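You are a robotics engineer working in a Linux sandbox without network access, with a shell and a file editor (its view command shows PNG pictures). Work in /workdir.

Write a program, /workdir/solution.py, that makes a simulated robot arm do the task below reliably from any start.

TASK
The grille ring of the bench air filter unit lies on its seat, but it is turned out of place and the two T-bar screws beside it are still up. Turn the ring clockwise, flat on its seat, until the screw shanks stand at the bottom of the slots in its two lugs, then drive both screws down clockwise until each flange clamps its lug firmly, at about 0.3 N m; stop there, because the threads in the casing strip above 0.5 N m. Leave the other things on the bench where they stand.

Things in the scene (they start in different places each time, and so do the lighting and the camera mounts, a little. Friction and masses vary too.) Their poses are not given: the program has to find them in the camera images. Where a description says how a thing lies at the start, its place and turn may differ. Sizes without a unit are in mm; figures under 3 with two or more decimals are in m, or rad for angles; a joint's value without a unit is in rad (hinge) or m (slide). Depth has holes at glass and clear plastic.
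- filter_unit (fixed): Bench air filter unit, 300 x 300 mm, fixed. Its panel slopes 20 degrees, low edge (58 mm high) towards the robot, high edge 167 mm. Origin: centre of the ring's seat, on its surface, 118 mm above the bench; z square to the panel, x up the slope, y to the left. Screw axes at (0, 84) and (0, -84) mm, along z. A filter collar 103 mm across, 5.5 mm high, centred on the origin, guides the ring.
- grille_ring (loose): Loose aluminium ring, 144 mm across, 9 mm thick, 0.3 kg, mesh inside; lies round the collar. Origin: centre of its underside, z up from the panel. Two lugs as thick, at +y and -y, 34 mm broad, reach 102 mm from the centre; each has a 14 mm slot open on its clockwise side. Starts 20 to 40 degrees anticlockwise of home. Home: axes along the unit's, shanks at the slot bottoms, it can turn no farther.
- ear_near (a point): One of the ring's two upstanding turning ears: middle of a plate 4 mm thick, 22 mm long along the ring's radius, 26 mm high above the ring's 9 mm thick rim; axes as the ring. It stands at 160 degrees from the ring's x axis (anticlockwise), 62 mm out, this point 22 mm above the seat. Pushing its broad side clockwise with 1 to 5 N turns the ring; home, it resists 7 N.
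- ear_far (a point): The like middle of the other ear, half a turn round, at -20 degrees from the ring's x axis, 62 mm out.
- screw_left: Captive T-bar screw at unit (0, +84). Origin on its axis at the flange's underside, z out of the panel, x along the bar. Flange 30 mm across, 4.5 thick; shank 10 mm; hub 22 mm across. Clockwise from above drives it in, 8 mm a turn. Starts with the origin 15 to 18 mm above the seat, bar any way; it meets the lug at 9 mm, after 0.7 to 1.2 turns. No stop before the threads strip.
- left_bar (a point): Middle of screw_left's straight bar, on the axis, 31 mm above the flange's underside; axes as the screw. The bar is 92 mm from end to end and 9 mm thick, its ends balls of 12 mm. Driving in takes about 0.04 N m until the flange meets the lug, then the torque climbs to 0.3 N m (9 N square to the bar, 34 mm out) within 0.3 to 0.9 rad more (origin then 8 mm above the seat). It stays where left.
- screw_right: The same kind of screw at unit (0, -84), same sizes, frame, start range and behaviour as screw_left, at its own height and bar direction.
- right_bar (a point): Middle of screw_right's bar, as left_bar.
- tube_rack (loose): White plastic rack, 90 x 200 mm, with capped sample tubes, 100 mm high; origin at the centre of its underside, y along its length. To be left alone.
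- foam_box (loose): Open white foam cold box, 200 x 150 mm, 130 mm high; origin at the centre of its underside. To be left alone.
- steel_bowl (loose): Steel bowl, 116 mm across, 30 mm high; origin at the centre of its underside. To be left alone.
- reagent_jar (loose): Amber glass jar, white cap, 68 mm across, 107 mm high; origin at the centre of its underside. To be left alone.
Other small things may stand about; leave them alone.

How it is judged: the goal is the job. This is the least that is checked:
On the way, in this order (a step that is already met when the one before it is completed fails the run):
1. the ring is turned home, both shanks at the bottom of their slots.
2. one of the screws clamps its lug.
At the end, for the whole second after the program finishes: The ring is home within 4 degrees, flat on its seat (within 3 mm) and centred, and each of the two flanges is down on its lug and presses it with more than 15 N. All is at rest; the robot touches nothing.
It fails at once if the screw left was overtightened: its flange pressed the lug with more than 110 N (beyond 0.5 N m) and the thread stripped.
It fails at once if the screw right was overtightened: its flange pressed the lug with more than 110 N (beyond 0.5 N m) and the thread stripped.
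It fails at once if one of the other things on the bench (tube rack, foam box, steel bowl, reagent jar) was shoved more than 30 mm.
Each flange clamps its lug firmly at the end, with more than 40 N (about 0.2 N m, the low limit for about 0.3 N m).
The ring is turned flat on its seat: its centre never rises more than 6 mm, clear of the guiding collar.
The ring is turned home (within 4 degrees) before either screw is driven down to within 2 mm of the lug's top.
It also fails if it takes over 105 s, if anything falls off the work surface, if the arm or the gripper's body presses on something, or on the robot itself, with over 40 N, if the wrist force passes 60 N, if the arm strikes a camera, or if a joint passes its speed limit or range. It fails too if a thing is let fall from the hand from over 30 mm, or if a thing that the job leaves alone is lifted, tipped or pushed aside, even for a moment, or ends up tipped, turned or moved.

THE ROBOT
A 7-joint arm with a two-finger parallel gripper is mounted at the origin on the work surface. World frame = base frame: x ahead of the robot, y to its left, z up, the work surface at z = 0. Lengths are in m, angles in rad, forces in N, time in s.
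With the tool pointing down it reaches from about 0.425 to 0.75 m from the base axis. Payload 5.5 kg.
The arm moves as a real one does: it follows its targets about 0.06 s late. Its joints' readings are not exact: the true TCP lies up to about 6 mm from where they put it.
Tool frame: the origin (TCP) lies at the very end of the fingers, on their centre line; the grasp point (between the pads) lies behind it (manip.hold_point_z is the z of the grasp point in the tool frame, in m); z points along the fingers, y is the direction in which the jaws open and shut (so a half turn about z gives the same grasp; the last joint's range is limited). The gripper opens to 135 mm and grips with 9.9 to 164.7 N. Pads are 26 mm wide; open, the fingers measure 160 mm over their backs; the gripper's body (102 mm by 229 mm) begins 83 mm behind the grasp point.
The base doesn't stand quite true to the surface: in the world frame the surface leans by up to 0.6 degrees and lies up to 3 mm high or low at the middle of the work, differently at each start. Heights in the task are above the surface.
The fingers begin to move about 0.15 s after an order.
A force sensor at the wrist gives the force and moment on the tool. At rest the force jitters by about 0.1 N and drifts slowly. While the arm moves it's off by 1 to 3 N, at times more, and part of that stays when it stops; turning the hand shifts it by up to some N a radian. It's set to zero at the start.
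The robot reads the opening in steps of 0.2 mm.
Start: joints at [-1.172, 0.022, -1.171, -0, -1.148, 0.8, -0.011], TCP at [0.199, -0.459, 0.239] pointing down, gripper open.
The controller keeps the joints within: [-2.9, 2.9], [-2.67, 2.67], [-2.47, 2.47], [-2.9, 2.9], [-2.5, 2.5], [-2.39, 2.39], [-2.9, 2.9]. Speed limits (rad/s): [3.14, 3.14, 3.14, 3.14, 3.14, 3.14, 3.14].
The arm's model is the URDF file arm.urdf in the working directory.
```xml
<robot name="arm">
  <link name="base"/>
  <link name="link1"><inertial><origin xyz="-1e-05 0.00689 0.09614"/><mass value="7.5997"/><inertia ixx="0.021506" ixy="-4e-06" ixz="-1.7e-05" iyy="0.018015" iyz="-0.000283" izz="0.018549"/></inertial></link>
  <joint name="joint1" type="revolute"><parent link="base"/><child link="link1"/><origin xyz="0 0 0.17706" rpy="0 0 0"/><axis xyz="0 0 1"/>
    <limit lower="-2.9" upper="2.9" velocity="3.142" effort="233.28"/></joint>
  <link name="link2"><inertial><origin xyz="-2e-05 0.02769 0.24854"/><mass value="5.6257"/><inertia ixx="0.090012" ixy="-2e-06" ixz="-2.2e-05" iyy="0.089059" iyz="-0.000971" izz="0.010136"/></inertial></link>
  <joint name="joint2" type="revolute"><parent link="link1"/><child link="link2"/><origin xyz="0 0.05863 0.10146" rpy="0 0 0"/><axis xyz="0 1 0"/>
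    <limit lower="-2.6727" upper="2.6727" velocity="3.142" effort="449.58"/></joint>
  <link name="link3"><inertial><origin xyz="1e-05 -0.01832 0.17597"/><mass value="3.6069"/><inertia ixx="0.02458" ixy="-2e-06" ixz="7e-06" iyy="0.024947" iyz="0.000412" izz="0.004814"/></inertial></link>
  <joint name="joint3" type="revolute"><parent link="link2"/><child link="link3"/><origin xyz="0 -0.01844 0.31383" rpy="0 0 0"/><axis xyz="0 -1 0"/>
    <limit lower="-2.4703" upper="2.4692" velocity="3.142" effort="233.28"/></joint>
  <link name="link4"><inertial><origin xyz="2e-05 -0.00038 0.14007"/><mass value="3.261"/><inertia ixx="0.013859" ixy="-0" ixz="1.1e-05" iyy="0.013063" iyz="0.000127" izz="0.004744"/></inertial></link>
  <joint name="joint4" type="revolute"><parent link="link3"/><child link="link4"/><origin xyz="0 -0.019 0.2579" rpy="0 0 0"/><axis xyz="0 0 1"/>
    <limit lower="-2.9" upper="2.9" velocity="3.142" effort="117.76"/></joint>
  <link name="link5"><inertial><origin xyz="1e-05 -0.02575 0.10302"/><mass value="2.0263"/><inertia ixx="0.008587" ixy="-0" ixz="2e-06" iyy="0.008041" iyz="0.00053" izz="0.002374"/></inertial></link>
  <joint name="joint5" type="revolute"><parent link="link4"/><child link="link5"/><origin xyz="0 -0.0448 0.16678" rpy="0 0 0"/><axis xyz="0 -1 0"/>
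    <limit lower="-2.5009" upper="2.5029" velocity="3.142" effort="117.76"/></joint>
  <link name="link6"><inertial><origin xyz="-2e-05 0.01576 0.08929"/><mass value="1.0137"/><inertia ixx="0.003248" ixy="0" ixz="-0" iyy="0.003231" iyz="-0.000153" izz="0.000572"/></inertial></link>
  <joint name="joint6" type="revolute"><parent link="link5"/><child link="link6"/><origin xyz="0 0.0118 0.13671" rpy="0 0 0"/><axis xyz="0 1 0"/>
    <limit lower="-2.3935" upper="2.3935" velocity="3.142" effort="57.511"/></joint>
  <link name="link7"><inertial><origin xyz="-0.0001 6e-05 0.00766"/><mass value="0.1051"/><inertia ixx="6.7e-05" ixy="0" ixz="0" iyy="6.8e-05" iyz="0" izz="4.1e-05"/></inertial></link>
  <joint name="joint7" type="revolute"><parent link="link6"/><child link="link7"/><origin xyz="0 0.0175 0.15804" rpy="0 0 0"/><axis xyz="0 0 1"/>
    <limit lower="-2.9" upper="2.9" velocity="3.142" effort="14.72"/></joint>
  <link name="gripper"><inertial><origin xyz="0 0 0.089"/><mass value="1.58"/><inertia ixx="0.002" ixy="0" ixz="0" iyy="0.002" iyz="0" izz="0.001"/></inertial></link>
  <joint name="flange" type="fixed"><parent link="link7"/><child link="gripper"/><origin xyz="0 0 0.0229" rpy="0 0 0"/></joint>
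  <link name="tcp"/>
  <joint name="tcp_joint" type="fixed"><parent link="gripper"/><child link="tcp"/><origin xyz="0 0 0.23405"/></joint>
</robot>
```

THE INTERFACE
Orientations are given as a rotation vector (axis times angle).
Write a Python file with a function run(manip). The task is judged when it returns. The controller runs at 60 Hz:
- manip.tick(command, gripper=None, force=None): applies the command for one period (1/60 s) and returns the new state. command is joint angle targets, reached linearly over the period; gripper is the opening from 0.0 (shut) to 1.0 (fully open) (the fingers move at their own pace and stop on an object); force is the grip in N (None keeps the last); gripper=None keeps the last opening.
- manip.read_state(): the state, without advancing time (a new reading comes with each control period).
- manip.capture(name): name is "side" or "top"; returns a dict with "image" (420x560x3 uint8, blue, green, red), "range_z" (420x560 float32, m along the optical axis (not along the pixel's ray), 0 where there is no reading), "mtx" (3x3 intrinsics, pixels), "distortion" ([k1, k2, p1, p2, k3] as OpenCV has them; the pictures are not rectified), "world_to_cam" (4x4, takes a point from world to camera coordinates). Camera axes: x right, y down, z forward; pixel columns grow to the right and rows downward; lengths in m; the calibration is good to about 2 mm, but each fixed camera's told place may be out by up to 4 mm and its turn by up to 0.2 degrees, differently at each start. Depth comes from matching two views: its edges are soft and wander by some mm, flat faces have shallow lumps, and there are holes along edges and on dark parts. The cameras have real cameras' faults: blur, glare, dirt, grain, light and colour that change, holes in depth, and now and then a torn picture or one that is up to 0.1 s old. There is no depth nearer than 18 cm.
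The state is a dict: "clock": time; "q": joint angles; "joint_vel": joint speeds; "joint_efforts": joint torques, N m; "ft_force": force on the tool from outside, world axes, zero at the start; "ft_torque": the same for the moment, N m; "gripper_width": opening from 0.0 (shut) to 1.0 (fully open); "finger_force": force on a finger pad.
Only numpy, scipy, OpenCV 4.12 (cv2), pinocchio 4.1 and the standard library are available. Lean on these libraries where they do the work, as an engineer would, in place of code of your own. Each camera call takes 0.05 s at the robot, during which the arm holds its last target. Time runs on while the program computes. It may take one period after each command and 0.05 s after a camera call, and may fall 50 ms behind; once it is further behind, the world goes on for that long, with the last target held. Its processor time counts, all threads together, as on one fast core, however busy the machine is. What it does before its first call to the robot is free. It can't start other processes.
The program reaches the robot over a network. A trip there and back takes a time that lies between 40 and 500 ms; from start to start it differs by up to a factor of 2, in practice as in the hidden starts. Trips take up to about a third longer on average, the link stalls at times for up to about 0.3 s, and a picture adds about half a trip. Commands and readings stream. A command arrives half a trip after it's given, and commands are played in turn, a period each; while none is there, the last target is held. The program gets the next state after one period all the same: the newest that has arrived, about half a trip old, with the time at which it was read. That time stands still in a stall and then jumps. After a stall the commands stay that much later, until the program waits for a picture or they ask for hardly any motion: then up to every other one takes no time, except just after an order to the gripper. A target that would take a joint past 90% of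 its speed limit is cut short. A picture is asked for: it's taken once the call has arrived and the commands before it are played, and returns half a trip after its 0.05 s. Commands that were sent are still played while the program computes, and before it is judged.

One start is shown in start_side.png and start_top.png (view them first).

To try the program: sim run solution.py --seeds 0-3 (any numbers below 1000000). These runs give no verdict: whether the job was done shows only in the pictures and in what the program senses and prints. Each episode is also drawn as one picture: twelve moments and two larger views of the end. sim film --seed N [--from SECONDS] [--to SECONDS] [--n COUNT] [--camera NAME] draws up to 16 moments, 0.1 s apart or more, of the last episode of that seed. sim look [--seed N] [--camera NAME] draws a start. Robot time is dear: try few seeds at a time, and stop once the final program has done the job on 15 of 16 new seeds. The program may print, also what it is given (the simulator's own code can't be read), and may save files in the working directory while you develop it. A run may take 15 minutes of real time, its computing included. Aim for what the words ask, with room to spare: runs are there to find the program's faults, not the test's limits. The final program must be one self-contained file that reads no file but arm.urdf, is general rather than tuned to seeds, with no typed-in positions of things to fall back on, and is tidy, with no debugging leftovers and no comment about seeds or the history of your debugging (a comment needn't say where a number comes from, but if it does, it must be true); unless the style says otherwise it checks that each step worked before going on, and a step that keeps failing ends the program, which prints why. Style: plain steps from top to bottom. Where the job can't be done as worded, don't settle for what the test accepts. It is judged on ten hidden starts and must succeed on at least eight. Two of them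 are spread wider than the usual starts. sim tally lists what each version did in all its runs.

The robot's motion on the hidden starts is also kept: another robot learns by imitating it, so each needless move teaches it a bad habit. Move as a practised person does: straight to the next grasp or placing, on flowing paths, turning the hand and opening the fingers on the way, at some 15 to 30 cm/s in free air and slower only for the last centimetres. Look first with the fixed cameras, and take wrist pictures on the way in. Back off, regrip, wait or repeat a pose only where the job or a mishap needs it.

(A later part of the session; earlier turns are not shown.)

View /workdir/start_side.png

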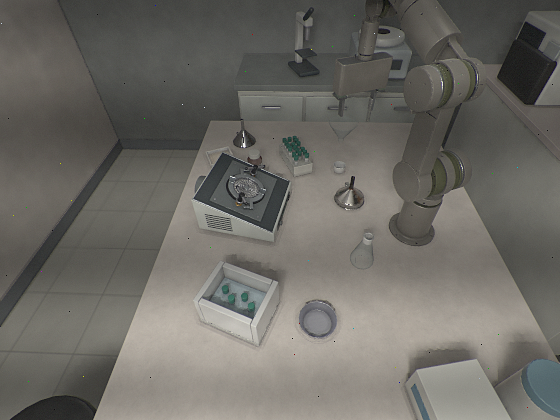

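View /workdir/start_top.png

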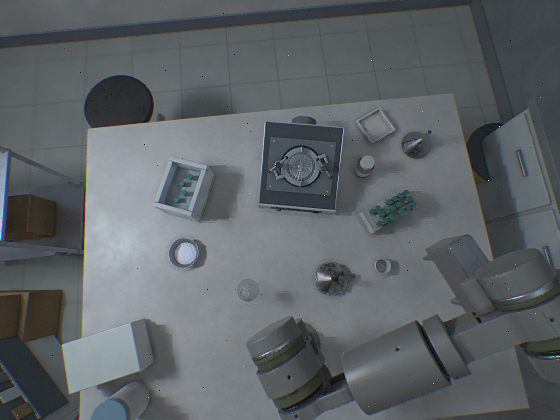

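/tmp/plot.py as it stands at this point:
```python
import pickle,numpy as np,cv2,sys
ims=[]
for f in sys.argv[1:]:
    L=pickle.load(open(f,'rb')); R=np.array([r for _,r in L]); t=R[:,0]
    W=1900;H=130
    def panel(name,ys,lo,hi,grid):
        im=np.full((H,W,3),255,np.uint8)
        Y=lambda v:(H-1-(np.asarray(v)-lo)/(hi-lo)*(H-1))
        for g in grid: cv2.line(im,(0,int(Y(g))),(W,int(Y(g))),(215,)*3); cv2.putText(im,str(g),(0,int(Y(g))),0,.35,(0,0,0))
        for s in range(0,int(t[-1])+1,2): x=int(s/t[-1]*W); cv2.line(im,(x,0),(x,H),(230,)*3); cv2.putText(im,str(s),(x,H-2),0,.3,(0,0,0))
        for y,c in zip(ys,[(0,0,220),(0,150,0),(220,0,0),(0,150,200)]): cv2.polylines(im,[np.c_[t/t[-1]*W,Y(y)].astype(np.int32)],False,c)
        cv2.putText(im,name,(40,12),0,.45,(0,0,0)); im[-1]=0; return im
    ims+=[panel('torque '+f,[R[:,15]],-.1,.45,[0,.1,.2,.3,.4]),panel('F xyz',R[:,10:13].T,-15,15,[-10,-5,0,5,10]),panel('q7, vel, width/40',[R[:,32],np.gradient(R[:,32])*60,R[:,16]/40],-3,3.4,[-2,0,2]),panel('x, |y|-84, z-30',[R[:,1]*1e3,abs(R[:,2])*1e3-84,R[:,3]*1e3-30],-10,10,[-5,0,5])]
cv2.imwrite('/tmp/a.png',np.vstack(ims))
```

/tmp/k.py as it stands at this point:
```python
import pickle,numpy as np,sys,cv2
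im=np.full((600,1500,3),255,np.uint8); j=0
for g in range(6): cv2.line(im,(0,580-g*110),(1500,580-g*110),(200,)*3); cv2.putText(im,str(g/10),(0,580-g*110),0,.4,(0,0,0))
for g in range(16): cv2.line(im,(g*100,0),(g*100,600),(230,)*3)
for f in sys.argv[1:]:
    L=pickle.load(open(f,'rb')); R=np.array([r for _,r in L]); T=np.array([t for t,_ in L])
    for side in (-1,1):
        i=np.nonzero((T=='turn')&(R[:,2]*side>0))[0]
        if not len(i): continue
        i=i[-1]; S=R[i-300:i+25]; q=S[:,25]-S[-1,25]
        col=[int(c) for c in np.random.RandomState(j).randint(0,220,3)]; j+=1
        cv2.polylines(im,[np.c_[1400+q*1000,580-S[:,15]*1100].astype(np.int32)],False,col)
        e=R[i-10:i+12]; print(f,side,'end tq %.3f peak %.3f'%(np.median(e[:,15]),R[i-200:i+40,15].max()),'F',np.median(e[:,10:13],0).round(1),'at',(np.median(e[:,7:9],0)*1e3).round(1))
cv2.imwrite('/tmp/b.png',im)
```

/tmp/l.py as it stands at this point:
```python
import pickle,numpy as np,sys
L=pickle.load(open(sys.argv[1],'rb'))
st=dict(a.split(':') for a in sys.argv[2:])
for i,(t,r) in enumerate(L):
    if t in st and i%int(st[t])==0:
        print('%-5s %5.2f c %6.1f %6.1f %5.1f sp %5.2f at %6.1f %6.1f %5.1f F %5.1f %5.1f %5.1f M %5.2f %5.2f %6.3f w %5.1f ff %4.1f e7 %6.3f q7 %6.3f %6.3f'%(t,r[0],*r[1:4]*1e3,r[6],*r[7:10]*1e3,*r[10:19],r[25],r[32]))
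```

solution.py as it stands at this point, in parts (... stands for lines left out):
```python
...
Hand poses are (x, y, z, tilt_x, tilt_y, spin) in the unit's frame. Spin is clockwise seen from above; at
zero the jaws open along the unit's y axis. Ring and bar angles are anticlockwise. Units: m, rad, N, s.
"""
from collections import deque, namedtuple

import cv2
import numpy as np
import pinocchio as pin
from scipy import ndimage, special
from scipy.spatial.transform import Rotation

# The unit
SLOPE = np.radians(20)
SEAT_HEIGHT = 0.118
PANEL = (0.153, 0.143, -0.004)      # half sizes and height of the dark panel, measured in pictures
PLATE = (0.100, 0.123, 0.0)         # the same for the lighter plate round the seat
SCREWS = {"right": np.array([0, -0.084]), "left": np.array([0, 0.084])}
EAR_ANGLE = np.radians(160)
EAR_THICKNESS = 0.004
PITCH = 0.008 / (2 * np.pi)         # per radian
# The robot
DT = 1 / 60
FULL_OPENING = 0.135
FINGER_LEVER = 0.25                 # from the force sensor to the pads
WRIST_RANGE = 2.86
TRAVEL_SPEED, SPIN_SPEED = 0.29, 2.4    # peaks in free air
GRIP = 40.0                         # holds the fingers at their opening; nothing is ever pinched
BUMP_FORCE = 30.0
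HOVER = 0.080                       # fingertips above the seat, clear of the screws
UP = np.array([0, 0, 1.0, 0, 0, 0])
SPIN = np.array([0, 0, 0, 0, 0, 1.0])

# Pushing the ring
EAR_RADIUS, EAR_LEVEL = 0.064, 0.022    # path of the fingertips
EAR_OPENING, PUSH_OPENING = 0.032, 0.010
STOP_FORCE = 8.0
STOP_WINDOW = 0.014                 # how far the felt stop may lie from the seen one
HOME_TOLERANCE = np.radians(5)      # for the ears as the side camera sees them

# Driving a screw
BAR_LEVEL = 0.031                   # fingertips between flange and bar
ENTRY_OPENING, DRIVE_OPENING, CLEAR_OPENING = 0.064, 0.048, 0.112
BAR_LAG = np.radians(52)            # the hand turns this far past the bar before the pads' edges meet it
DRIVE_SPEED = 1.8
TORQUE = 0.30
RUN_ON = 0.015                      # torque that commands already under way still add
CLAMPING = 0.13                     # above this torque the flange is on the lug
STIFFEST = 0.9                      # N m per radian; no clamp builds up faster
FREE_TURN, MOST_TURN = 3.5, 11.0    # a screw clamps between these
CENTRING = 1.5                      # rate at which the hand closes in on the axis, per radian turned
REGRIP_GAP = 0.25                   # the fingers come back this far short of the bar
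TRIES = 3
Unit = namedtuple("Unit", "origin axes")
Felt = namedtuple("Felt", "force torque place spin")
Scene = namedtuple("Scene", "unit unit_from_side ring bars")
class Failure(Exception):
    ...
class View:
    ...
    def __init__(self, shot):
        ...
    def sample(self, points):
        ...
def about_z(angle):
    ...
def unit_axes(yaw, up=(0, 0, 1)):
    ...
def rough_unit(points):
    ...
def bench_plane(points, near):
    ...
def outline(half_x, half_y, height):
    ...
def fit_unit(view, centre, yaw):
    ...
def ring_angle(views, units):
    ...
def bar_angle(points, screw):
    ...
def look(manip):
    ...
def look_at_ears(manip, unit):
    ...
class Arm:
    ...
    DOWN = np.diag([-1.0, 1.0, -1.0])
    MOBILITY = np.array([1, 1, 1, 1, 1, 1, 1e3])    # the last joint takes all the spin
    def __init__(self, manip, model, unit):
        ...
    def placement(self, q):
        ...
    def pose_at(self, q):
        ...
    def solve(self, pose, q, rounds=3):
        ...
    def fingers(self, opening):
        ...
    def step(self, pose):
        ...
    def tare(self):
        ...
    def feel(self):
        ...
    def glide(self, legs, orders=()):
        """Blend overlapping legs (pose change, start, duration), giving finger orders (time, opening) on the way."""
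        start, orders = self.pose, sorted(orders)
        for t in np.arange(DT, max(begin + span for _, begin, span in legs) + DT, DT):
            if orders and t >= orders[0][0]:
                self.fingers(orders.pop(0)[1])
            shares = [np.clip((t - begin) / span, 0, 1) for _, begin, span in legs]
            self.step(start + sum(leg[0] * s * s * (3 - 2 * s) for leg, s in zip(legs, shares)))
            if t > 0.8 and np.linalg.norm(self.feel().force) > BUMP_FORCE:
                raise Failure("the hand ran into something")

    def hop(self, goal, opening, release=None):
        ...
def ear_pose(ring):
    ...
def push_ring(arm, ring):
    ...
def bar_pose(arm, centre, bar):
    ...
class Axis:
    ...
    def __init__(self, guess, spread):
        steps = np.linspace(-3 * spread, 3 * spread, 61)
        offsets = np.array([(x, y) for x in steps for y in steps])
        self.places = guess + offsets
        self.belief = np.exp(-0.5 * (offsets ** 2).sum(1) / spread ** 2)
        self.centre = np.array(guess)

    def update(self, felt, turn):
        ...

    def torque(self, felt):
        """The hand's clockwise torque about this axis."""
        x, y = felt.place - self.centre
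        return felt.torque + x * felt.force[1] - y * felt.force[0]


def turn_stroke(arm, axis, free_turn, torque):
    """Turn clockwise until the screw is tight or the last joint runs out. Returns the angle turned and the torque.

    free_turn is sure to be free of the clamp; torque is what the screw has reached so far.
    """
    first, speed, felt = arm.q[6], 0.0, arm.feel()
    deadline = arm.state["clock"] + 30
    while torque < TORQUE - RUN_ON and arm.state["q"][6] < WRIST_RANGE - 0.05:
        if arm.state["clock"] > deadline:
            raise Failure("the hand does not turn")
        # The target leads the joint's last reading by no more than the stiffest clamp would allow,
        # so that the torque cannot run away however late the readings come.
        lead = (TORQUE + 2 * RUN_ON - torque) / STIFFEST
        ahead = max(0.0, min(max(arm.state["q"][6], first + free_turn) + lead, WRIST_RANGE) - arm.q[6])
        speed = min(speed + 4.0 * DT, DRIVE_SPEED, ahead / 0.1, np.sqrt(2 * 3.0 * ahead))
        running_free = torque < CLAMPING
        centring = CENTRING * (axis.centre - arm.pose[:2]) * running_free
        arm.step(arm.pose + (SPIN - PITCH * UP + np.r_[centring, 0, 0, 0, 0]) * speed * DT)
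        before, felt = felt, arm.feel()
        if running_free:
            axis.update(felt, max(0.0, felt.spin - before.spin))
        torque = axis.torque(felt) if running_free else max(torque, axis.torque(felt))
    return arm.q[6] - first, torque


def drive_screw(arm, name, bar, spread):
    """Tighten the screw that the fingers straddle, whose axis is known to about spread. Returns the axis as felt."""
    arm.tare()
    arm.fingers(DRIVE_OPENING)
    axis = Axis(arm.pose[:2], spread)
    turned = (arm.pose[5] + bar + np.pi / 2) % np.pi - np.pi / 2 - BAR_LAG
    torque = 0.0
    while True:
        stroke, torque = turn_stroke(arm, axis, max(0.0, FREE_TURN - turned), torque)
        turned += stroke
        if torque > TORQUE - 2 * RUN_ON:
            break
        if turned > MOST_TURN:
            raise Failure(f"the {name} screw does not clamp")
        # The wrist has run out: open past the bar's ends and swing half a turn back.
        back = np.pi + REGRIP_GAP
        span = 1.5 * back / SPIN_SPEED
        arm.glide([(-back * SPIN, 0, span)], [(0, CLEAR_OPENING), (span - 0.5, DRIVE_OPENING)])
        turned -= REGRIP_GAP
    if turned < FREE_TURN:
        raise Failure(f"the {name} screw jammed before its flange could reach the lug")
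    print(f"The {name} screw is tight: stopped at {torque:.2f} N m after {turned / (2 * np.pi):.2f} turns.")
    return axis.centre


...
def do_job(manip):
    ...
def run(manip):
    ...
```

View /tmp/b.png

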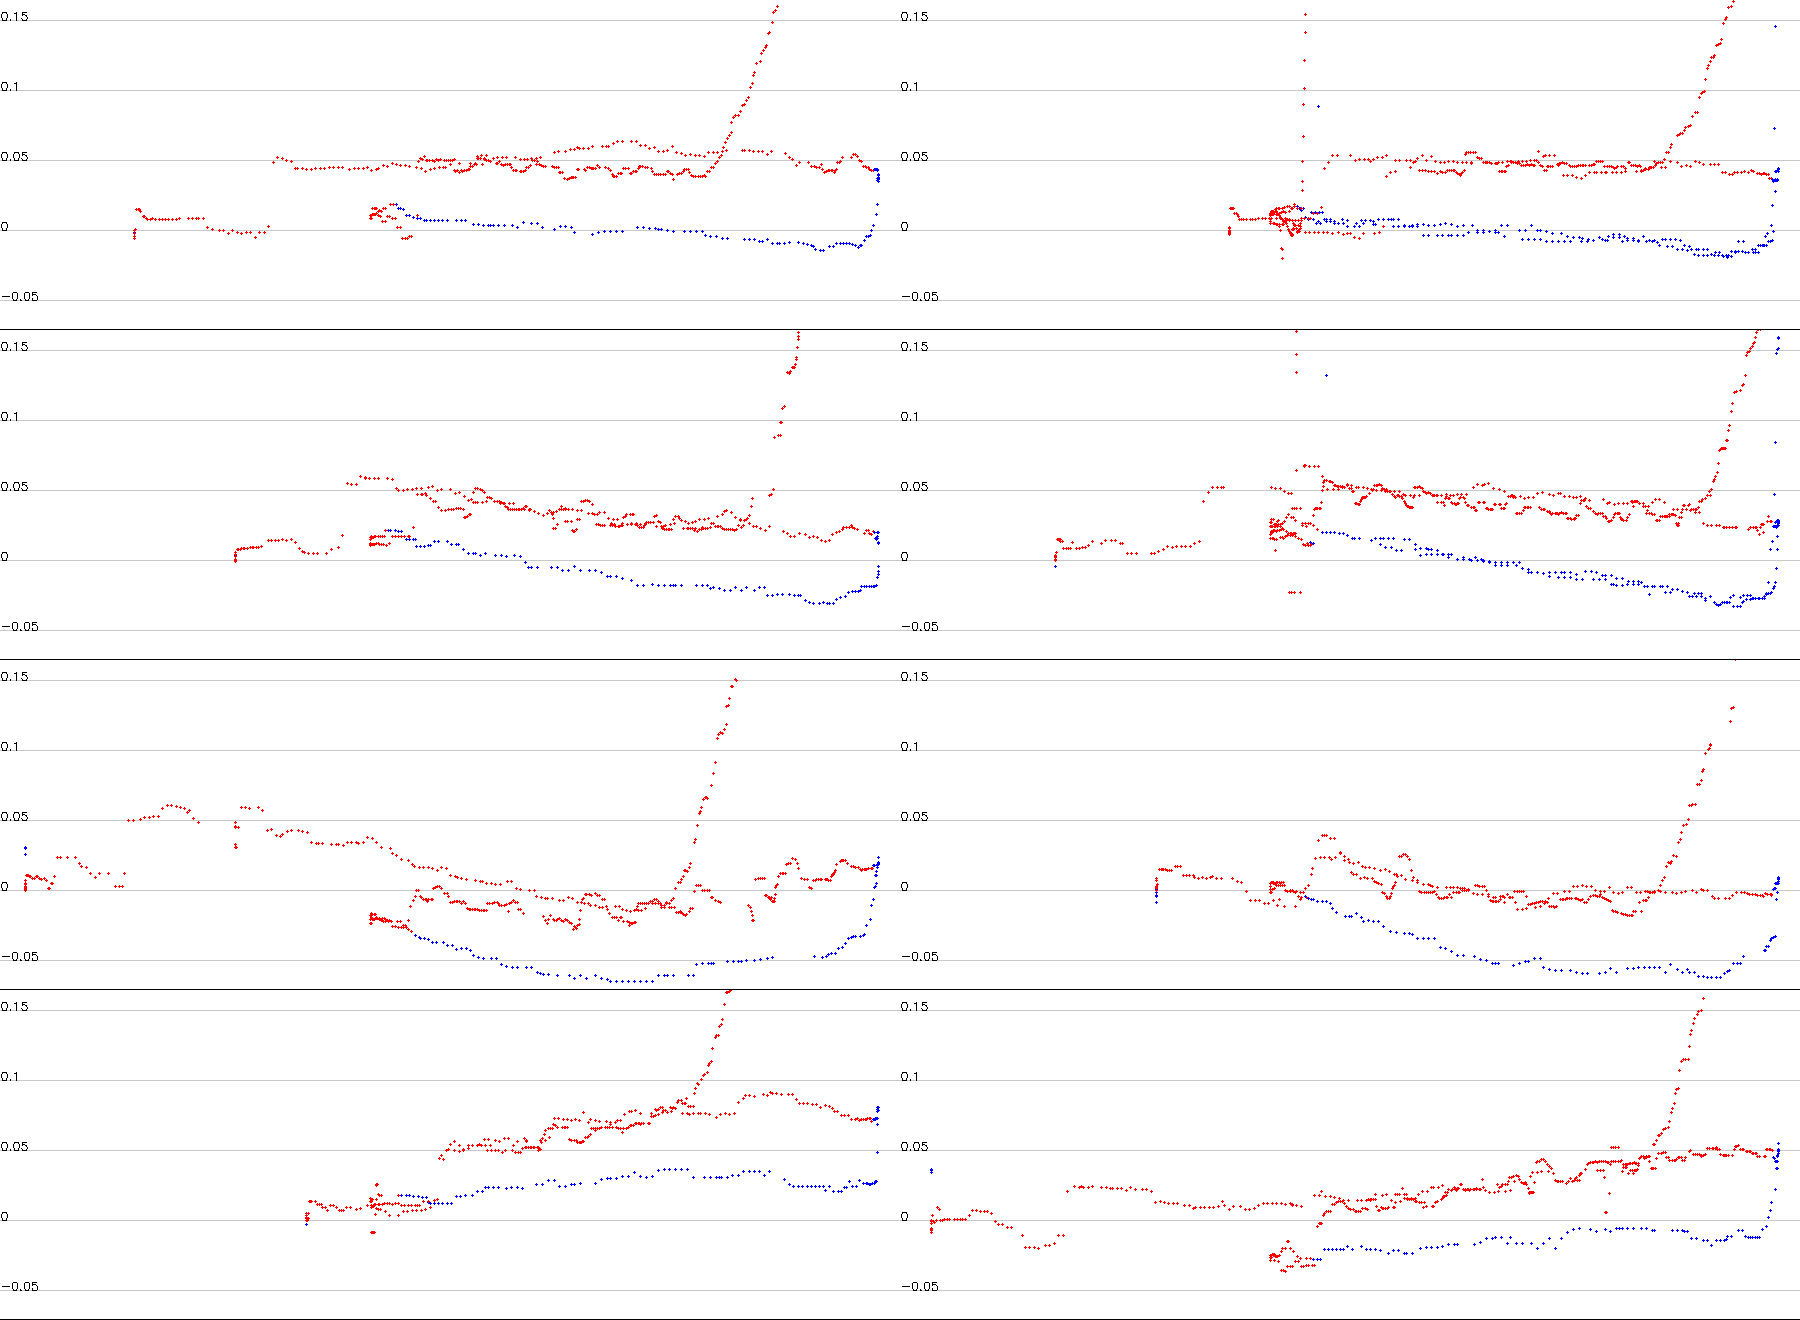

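```bash
cd /workdir; python3 - <<'E'
s=open('solution.py').read()
def rep(a,b):
    global s
    assert s.count(a)==1,a
    s=s.replace(a,b)
rep('''        """Blend overlapping legs (pose change, start, duration), giving finger orders (time, opening) on the way."""
        start, orders = self.pose, sorted(orders)
''','''        """Blend overlapping legs (pose change, start, duration), giving finger orders (time, opening) on the way.

        Returns what was felt at each step.
        """
        start, orders, trace = self.pose, sorted(orders), []
''')
rep('''            if t > 0.8 and np.linalg.norm(self.feel().force) > BUMP_FORCE:
                raise Failure("the hand ran into something")
''','''            trace.append(self.feel())
            if t > RELEASE_TIME and np.linalg.norm(trace[-1].force) > BUMP_FORCE:
                raise Failure("the hand ran into something")
        return trace
''')
rep("BUMP_FORCE = 30.0\n","BUMP_FORCE = 30.0\nRELEASE_TIME = 0.8                  # by then the load of the last push has gone from the readings\n")
rep('''        self.centre = np.array(guess)
''','''        self.centre = np.array(guess)
        self.drift = Polynomial([0])    # the sensor's torque reading in free air, by spin
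''')
rep("return felt.torque + x *","return felt.torque - self.drift(felt.spin) + x *")
rep("import pinocchio as pin\n","import pinocchio as pin\nfrom numpy.polynomial import Polynomial\n")
rep('''        # The wrist has run out: open past the bar's ends and swing half a turn back.
        back = np.pi + REGRIP_GAP
        span = 1.5 * back / SPIN_SPEED
        arm.glide([(-back * SPIN, 0, span)], [(0, CLEAR_OPENING), (span - 0.5, DRIVE_OPENING)])
''','''        swing_back(arm, axis)
''')
rep('''def drive_screw(''','''def swing_back(arm, axis):
    """Open past the bar's ends and take the hand half a turn back, noting what the sensor reads in free air."""
    released = arm.pose[5] - 0.2
    back = np.pi + REGRIP_GAP
    span = 1.5 * back / SPIN_SPEED
    trace = arm.glide([(-back * SPIN, 0, span)], [(0, CLEAR_OPENING), (span - 0.5, DRIVE_OPENING)])
    spins, torques = np.array([(felt.spin, felt.torque) for felt in trace if felt.spin < released]).T
    axis.drift = Polynomial.fit(spins, torques, 2)


def drive_screw(''')
rep("def turn_stroke(arm, axis, free_turn, torque):","def turn_stroke(arm, axis, free_turn, reached):")
rep("torque is what the screw has reached so far","reached is the torque that the last stroke ended with")
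rep("first, speed, felt = arm.q[6], 0.0, arm.feel()","first, speed, torque, felt = arm.q[6], 0.0, reached, arm.feel()")
rep("torque = axis.torque(felt) if running_free else max(torque, axis.torque(felt))","torque = max(axis.torque(felt), reached if running_free else torque)")
rep('''        speed = min(speed + 4.0 * DT, DRIVE_SPEED, ahead / 0.1, np.sqrt(2 * 3.0 * ahead))
''','''        pace = np.interp(first + free_turn - arm.q[6], [0, 1], DRIVE_SPEEDS)
        speed = min(speed + 3.0 * DT, pace, ahead / 0.1, np.sqrt(2 * 3.0 * ahead))
''')
rep("DRIVE_SPEED = 1.8\n","DRIVE_SPEEDS = (0.7, 1.9)           # where the clamp may begin, and where it cannot\n")
rep("WRIST_RANGE - 0.05:","WRIST_RANGE - 0.03:")
rep("0.064, 0.022 ","0.065, 0.020 ")
open('solution.py','w').write(s)
E
cat > /tmp/ik.py <<'E'
import sys,glob,pickle,itertools; sys.path[:0]=['/workdir']
from solution import *
np.set_printoptions(precision=2,suppress=True,linewidth=150)
q0=np.array([-1.172,0.022,-1.171,0,-1.148,.8,-.011]); model=pin.buildModelFromUrdf('arm.urdf')
class M:
    def __init__(s): s.Q=[q0]
    def read_state(s): return dict(q=s.Q[-1],clock=len(s.Q)/60,ft_force=np.zeros(3),ft_torque=np.zeros(3))
    def tick(s,q,*a): s.Q.append(q); return s.read_state()
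lo=np.full(7,9.);hi=-lo;vm=0*lo; err=0; top=0; rs=np.random.RandomState(0)
for x,y,yaw in itertools.product((.45,.6,.73),(-.22,0,.22),(-30,0,30)):
    m=M(); a=Arm(m,model,Unit(np.array([x,y,.118]),unit_axes(np.radians(yaw))))
    a.hop(ear_pose(.7),.03); a.glide([(ear_pose(-.1)-a.pose,0,2)])
    for n in SCREWS:
        a.hop(bar_pose(a,SCREWS[n],rs.rand()*3.14),.06,.02); a.glide([(SPIN*(2.8-a.q[6]),0,5)])
        err=max(err,np.linalg.norm(a.placement(a.q).translation-a.pose[:3])); top=max(top,max(o.translation[2] for o in a.data.oMi))
    Q=np.array(m.Q); lo=np.minimum(lo,Q.min(0)); hi=np.maximum(hi,Q.max(0)); vm=np.maximum(vm,abs(np.diff(Q,axis=0)).max(0)*60)
print(lo,hi,vm,err,top,sep='\n')
for f in sorted(glob.glob('data/p24*.pkl')):
    S=pickle.load(open(f,'rb')); P=View(S[1][1]).points
    P=P[(P[:,0]<.42)&(P[:,0]>.22)&(P[:,1]>-.33)&(P[:,1]<.3)&(P[:,2]<.24)]; print(f,P[P[:,2].argsort()[-2]]*1000)
E
python3 /tmp/ik.py; cat solution.py devtail.py > dev.py; sim run dev.py --seeds 8-11;  F=$(ls -t data/l[0-9]*.pkl | head -4); python3 /tmp/plot.py $F;  python3 /tmp/k.py $F
```

View /tmp/a.png

```text
[-1.17 -0.85 -2.08 -0.35 -1.47  0.2  -2.83]
[ 1.    0.7  -0.6   0.36 -0.69  0.96  2.81]
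[1.6  0.7  0.7  0.41 0.27 0.47 2.56]
4.70938286995592e-16
0.6583992378379455
data/p24013_1984.pkl [220.52 174.24 118.95]
data/p24015_2579.pkl [222.56 171.83 133.26]
data/p24015_6010.pkl [224.57 178.72 133.39]
data/p24150_1219.pkl [220.28 172.28 134.69]
data/p24151_459.pkl [223.55 173.86 140.93]
data/p24160_6010.pkl [224.57 178.72 133.39]
data/p24162_2931.pkl [224.41 171.93 138.11]
seed 8: ran (44.13 s, 0.08 s of it while the program computed)
  peaks (forces smoothed over 0.04 s; joint_speed as a share of its limit): {'wrist_N': 18.94, 'joint_speed': 0.78}
  printed:
    unit [0.507 0.068 0.121] yaw 8 ring 29.0
    stop shift [0.9 1.7]
    ears 0.8
    The right screw is tight: stopped at 0.29 N m after 1.07 turns.
    axis [-3.9  3.9] hand off [-0.8 -0.4]
    The left screw is tight: stopped at 0.29 N m after 1.21 turns.
    axis [-6.7  2.1] hand off [1.3 1.4]
    log 24280_1760 3 shots
seed 9: ran (44.5 s, 0.07 s of it while the program computed)
  peaks (forces smoothed over 0.04 s; joint_speed as a share of its limit): {'wrist_N': 17.57, 'joint_speed': 0.76}
  printed:
    unit [ 0.546 -0.007  0.111] yaw 8 ring 40.0
    stop shift [0.5 1.1]
    ears 1.7
    The right screw is tight: stopped at 0.29 N m after 1.10 turns.
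    axis [-4.9  3.6] hand off [-0.2  0.9]
    The left screw is tight: stopped at 0.29 N m after 1.25 turns.
    axis [-7.2  2.2] hand off [ 0.2 -1.7]
    log 24282_3362 3 shots
seed 10: ran (43.6 s, 0.07 s of it while the program computed)
  peaks (forces smoothed over 0.04 s; joint_speed as a share of its limit): {'wrist_N': 19.61, 'joint_speed': 0.76}
  printed:
    unit [0.519 0.044 0.114] yaw -10 ring 37.5
    stop shift [-0.6 -1.3]
    ears -0.6
    The right screw is tight: stopped at 0.29 N m after 0.88 turns.
    axis [-4.1 -0.1] hand off [0.2 2.4]
    The left screw is tight: stopped at 0.29 N m after 1.10 turns.
    axis [-3.9 -1.8] hand off [ 0.5 -0.3]
    log 24283_1423 3 shots
seed 11: ran (41.82 s, 0.07 s of it while the program computed)
  peaks (forces smoothed over 0.04 s; joint_speed as a share of its limit): {'wrist_N': 18.76, 'joint_speed': 0.8}
  printed:
    unit [ 0.52  -0.052  0.115] yaw -13 ring 23.0
    stop shift [0.  0.1]
    ears -0.7
    The right screw is tight: stopped at 0.29 N m after 1.01 turns.
    axis [-4.6  1.5] hand off [-0.6  2.7]
    The left screw is tight: stopped at 0.29 N m after 0.90 turns.
    axis [-4.6 -0.6] hand off [-0.1  0.2]
    log 24278_700 3 shots
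seed 8 drawn, picture: /workdir/pics/film_24_8.png
seed 9 drawn, picture: /workdir/pics/film_24_9.png
seed 10 drawn, picture: /workdir/pics/film_24_10.png
seed 11 drawn, picture: /workdir/pics/film_24_11.png
4 run
data/l24283_1423.pkl -1 end tq 0.294 peak 0.326 F [ 4.2  5.7 -3.5] at [ -3.9 -81.6]
data/l24283_1423.pkl 1 end tq 0.290 peak 0.302 F [-7.9 -3.2  8. ] at [-3.5 81.9]
data/l24282_3362.pkl -1 end tq 0.260 peak 0.287 F [-8.9 -7.3 -5.1] at [ -5.1 -79.5]
data/l24282_3362.pkl 1 end tq 0.268 peak 0.287 F [-0.4 -0.2  8.7] at [-7.1 84.6]
data/l24280_1760.pkl -1 end tq 0.260 peak 0.289 F [ 6.6  8.1 -2.1] at [ -4.7 -80.4]
data/l24280_1760.pkl 1 end tq 0.279 peak 0.289 F [-1.6  2.7  7.8] at [-5.4 87.5]
data/l24278_700.pkl -1 end tq 0.288 peak 0.306 F [ 6.5  7.7 -7.3] at [ -5.2 -79.8]
data/l24278_700.pkl 1 end tq 0.292 peak 0.329 F [2.1 1.9 2.6] at [-4.6 83.6]
```

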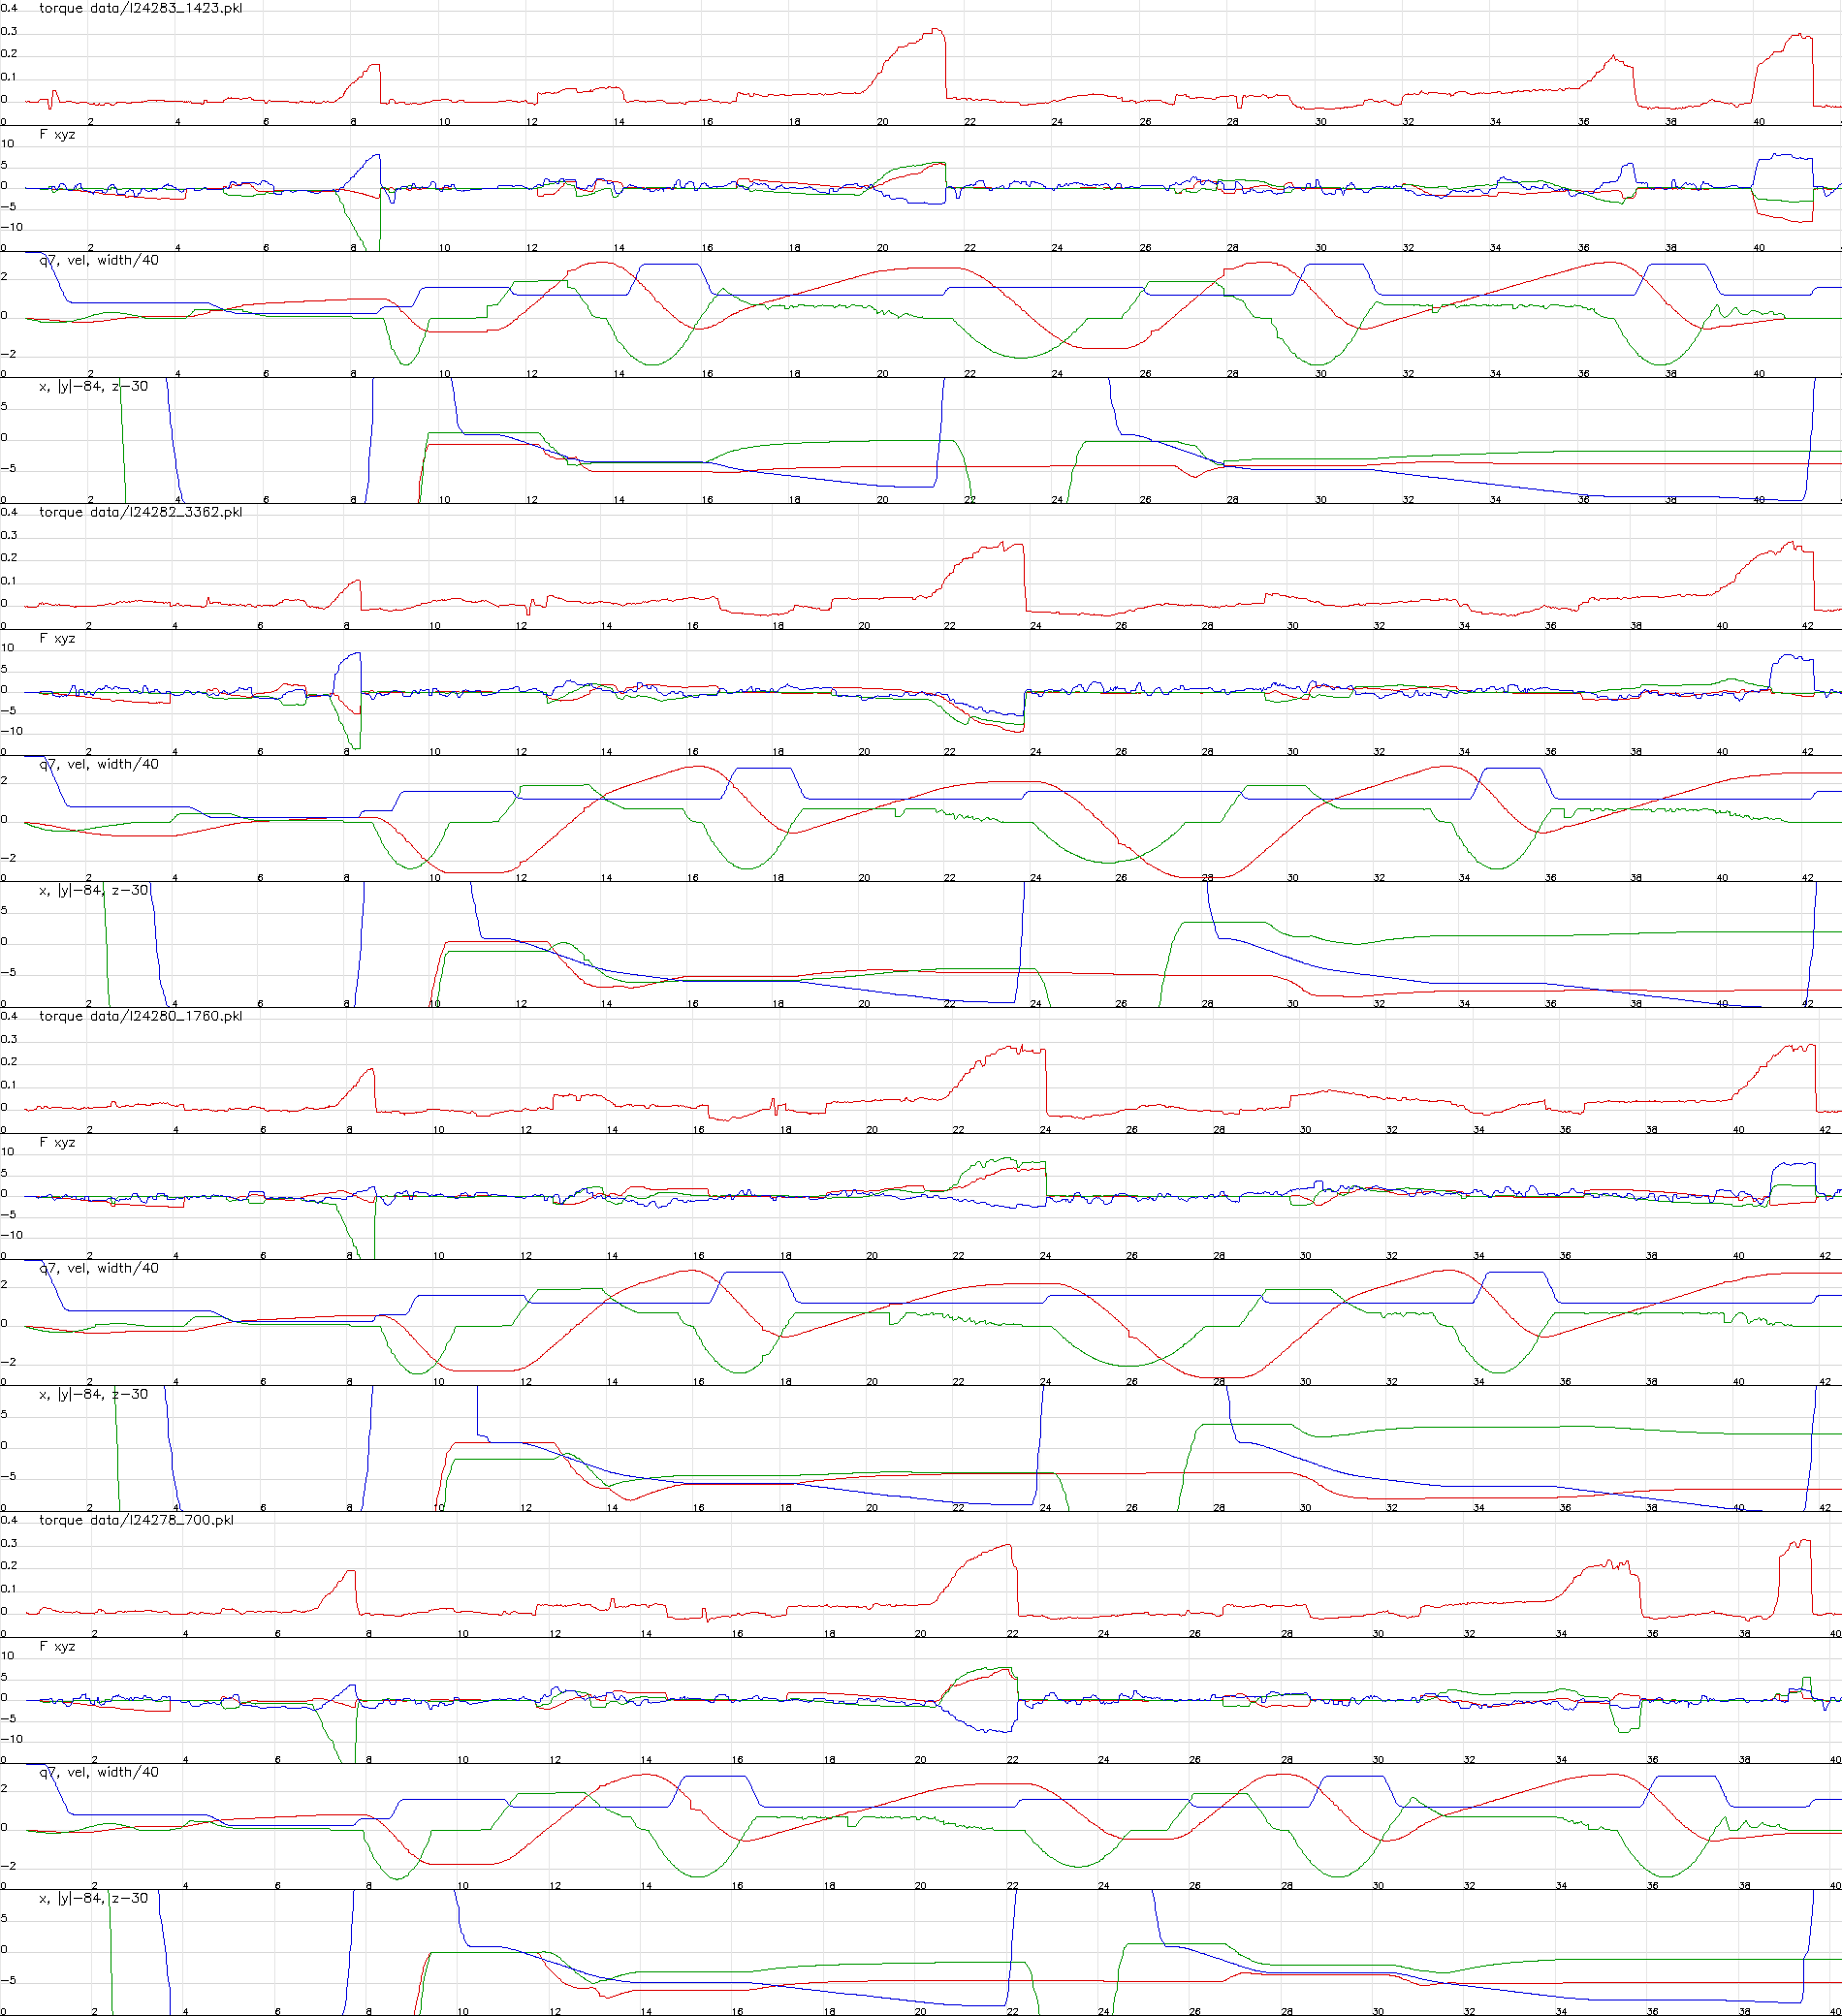

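```bash
cd /workdir; python3 /tmp/l.py data/l24283_1423.pkl push:2 glid:2| awk '$2>8.1 && $2<9.3' | cut -c1-140; python3 - <<'E'
import pickle,glob,numpy as np
for f in sorted(glob.glob('/workdir/data/l24*.pkl')):
    L=pickle.load(open(f,'rb')); R=np.array([r for _,r in L]); T=np.array([t for t,_ in L])
    i=np.nonzero(T=='push')[0][-1]; S=R[i:i+70]; m=S[:,9]>S[0,9]+.001
    print(f[-16:],'lift Fz min %.1f lateral %.1f'%(S[m,12].min(),np.hypot(S[m,10],S[m,11]).max()))
E
```

View /workdir/pics/film_24_10.png

```text
glid   8.11 c  -58.5   28.3  20.0 sp  0.45 at  -60.3   23.6  19.9 F  -0.9 -10.0   3.5 M -2.78  0.86  0.092 w  10.1 ff  5.3 e7  0.100 q7  0.9
glid   8.14 c  -58.5   28.3  20.0 sp  0.45 at  -60.3   23.6  19.9 F  -1.0 -10.6   4.0 M -2.95  0.88  0.099 w  10.1 ff  5.6 e7  0.104 q7  0.9
glid   8.18 c  -58.5   28.3  20.0 sp  0.45 at  -60.3   23.6  19.9 F  -1.0 -11.3   4.3 M -3.11  0.91  0.103 w  10.1 ff  5.9 e7  0.114 q7  0.9
glid   8.21 c  -58.5   28.3  20.0 sp  0.45 at  -60.3   23.5  19.9 F  -1.1 -11.9   4.6 M -3.27  0.92  0.110 w  10.1 ff  6.2 e7  0.124 q7  0.9
glid   8.26 c  -58.5   28.3  20.0 sp  0.45 at  -60.3   23.5  19.9 F  -1.2 -12.6   5.1 M -3.51  0.96  0.113 w  10.1 ff  6.7 e7  0.138 q7  0.9
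glid   8.29 c  -58.5   28.3  20.0 sp  0.45 at  -60.3   23.5  19.9 F  -1.3 -13.1   5.3 M -3.66  0.99  0.127 w  10.1 ff  6.9 e7  0.137 q7  0.9
glid   8.32 c  -58.5   28.3  20.1 sp  0.45 at  -60.3   23.5  19.9 F  -1.4 -14.1   6.0 M -3.82  1.01  0.136 w  10.1 ff  7.3 e7  0.145 q7  0.9
glid   8.36 c  -58.5   28.3  21.0 sp  0.45 at  -60.2   23.5  19.9 F  -1.6 -14.7   6.7 M -3.98  1.02  0.137 w  10.1 ff  7.6 e7  0.156 q7  0.9
glid   8.39 c  -58.5   28.3  22.7 sp  0.45 at  -60.2   23.5  19.9 F  -1.6 -15.4   6.8 M -4.13  1.06  0.144 w  10.1 ff  7.8 e7  0.169 q7  0.9
glid   8.41 c  -58.5   28.3  25.1 sp  0.45 at  -60.2   23.5  19.9 F  -1.6 -15.7   6.9 M -4.21  1.07  0.155 w  10.1 ff  8.0 e7  0.163 q7  0.9
glid   8.44 c  -58.5   28.3  28.1 sp  0.45 at  -60.2   23.4  19.9 F  -1.8 -16.3   7.2 M -4.37  1.09  0.163 w  10.3 ff  8.3 e7  0.169 q7  0.9
glid   8.49 c  -58.5   28.3  31.6 sp  0.45 at  -60.2   23.4  19.8 F  -1.9 -17.0   7.5 M -4.45  1.16  0.168 w  10.3 ff  8.5 e7  0.176 q7  0.9
glid   8.52 c  -58.5   28.3  35.6 sp  0.45 at  -60.2   23.4  19.8 F  -2.0 -17.4   7.8 M -4.39  1.18  0.168 w  10.3 ff  8.4 e7  0.169 q7  0.9
glid   8.52 c  -58.5   28.3  39.8 sp  0.45 at  -60.2   23.4  19.8 F  -2.0 -17.4   7.8 M -4.39  1.18  0.168 w  10.3 ff  8.4 e7  0.169 q7  0.9
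glid   8.55 c  -58.5   28.3  44.3 sp  0.45 at  -60.2   23.4  19.8 F  -2.2 -17.4   8.0 M -4.42  1.16  0.168 w  10.3 ff  8.5 e7  0.174 q7  0.9
glid   8.62 c  -58.5   28.3  48.8 sp  0.45 at  -60.1   23.6  19.9 F  -2.2 -17.4   8.0 M -2.43  0.76  0.168 w  11.1 ff  4.6 e7  0.108 q7  0.9
glid   8.66 c  -58.5   28.3  53.5 sp  0.45 at  -59.4   24.5  19.9 F  -2.2 -17.4   8.0 M -0.00  0.63  0.166 w  15.8 ff  0.0 e7 -0.004 q7  0.9
glid   8.68 c  -58.5   28.3  58.0 sp  0.45 at  -58.9   25.0  20.0 F  -0.3  -0.0   1.3 M  0.04  0.52 -0.003 w  19.2 ff  0.0 e7 -0.002 q7  0.9
glid   8.72 c  -58.5   28.3  62.4 sp  0.45 at  -58.6   25.4  20.1 F   0.1   0.3   0.6 M  0.02  0.56 -0.003 w  21.6 ff  0.0 e7 -0.001 q7  0.9
glid   8.75 c  -58.5   28.3  66.5 sp  0.45 at  -58.5   25.6  20.1 F   0.1   0.3   0.1 M -0.05  0.68 -0.003 w  22.7 ff  0.0 e7 -0.001 q7  0.9
glid   8.78 c  -58.4   28.0  70.2 sp  0.45 at  -58.1   26.1  20.6 F   0.1   0.2  -0.6 M -0.07  0.69 -0.003 w  23.3 ff  0.0 e7 -0.002 q7  0.9
glid   8.82 c  -57.9   27.0  73.5 sp  0.44 at  -57.0   27.1  21.7 F  -0.3  -0.0  -0.9 M -0.27  0.85 -0.008 w  23.7 ff  0.5 e7 -0.007 q7  0.9
glid   8.86 c  -57.0   25.4  76.2 sp  0.42 at  -55.8   28.1  23.0 F  -0.3  -0.1  -1.7 M -0.27  0.57 -0.003 w  23.9 ff  0.8 e7  0.014 q7  0.9
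glid   8.89 c  -56.0   23.3  78.2 sp  0.39 at  -55.6   28.5  25.1 F  -0.3  -0.9  -2.2 M -1.13  0.17  0.005 w  23.9 ff  2.0 e7  0.055 q7  0.9
glid   8.90 c  -54.6   20.6  79.5 sp  0.37 at  -55.8   28.5  25.8 F   0.2  -0.9  -2.9 M -0.85  0.36  0.013 w  23.9 ff  1.5 e7  0.037 q7  0.9
glid   8.93 c  -53.0   17.5  80.0 sp  0.33 at  -56.5   28.3  29.1 F   0.2  -0.9  -3.4 M -0.09  0.68  0.013 w  23.9 ff  0.2 e7 -0.007 q7  0.9
glid   8.99 c  -51.2   14.0  80.0 sp  0.29 at  -57.4   28.3  36.5 F  -0.1  -0.9  -3.4 M -0.04  0.64  0.009 w  23.9 ff  0.0 e7 -0.004 q7  0.9
glid   9.02 c  -49.2   10.0  80.0 sp  0.25 at  -57.6   28.5  40.1 F  -0.1  -0.2  -1.6 M -0.04  0.63 -0.002 w  23.9 ff  0.0 e7 -0.009 q7  0.9
glid   9.05 c  -47.0    5.8  80.0 sp  0.20 at  -57.7   28.7  45.0 F  -0.1   0.0  -0.3 M -0.03  0.61 -0.005 w  23.9 ff  0.0 e7  0.001 q7  0.9
glid   9.09 c  -44.7    1.2  80.0 sp  0.15 at  -57.8   29.0  51.2 F  -0.0   0.1   0.0 M -0.03  0.61 -0.003 w  23.9 ff  0.0 e7 -0.002 q7  0.9
glid   9.12 c  -42.3   -3.6  80.0 sp  0.10 at  -58.0   29.3  56.1 F  -0.0   0.1  -0.3 M -0.02  0.60 -0.001 w  23.9 ff  0.0 e7  0.002 q7  0.9
glid   9.12 c  -39.7   -8.6  80.0 sp  0.04 at  -58.0   29.3  56.1 F  -0.0   0.1  -0.3 M -0.02  0.60 -0.001 w  23.9 ff  0.0 e7  0.002 q7  0.9
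glid   9.16 c  -37.1  -13.8  80.0 sp -0.01 at  -58.2   29.5  60.8 F   0.0   0.1   0.3 M -0.02  0.62 -0.000 w  23.9 ff  0.0 e7  0.000 q7  0.9
glid   9.22 c  -34.4  -19.1  80.0 sp -0.07 at  -58.3   29.4  69.2 F  -0.0   0.1   0.5 M  0.09  0.67 -0.002 w  23.9 ff  0.0 e7 -0.018 q7  0.9
glid   9.26 c  -31.6  -24.4  80.0 sp -0.13 at  -57.9   28.8  72.8 F  -0.0   0.1   0.6 M -0.01  0.66 -0.007 w  23.9 ff  0.0 e7 -0.012 q7  0.9
glid   9.28 c  -28.9  -29.8  80.0 sp -0.19 at  -57.5   28.1  75.1 F  -0.2   0.1   0.5 M  0.11  0.71 -0.007 w  23.9 ff  0.0 e7  0.002 q7  0.9
/l24013_1984.pkl lift Fz min 0.1 lateral 0.2
/l24015_2579.pkl lift Fz min -1.1 lateral 0.8
/l24015_6010.pkl lift Fz min -1.3 lateral 0.2
/l24150_1219.pkl lift Fz min -1.9 lateral 0.6
a/l24151_459.pkl lift Fz min -1.4 lateral 0.3
/l24160_6010.pkl lift Fz min -1.5 lateral 0.2
/l24162_2931.pkl lift Fz min -1.6 lateral 0.4
a/l24278_700.pkl lift Fz min -1.8 lateral 0.2
/l24280_1760.pkl lift Fz min -2.1 lateral 0.3
/l24282_3362.pkl lift Fz min -1.6 lateral 0.4
/l24283_1423.pkl lift Fz min -3.4 lateral 1.0
```

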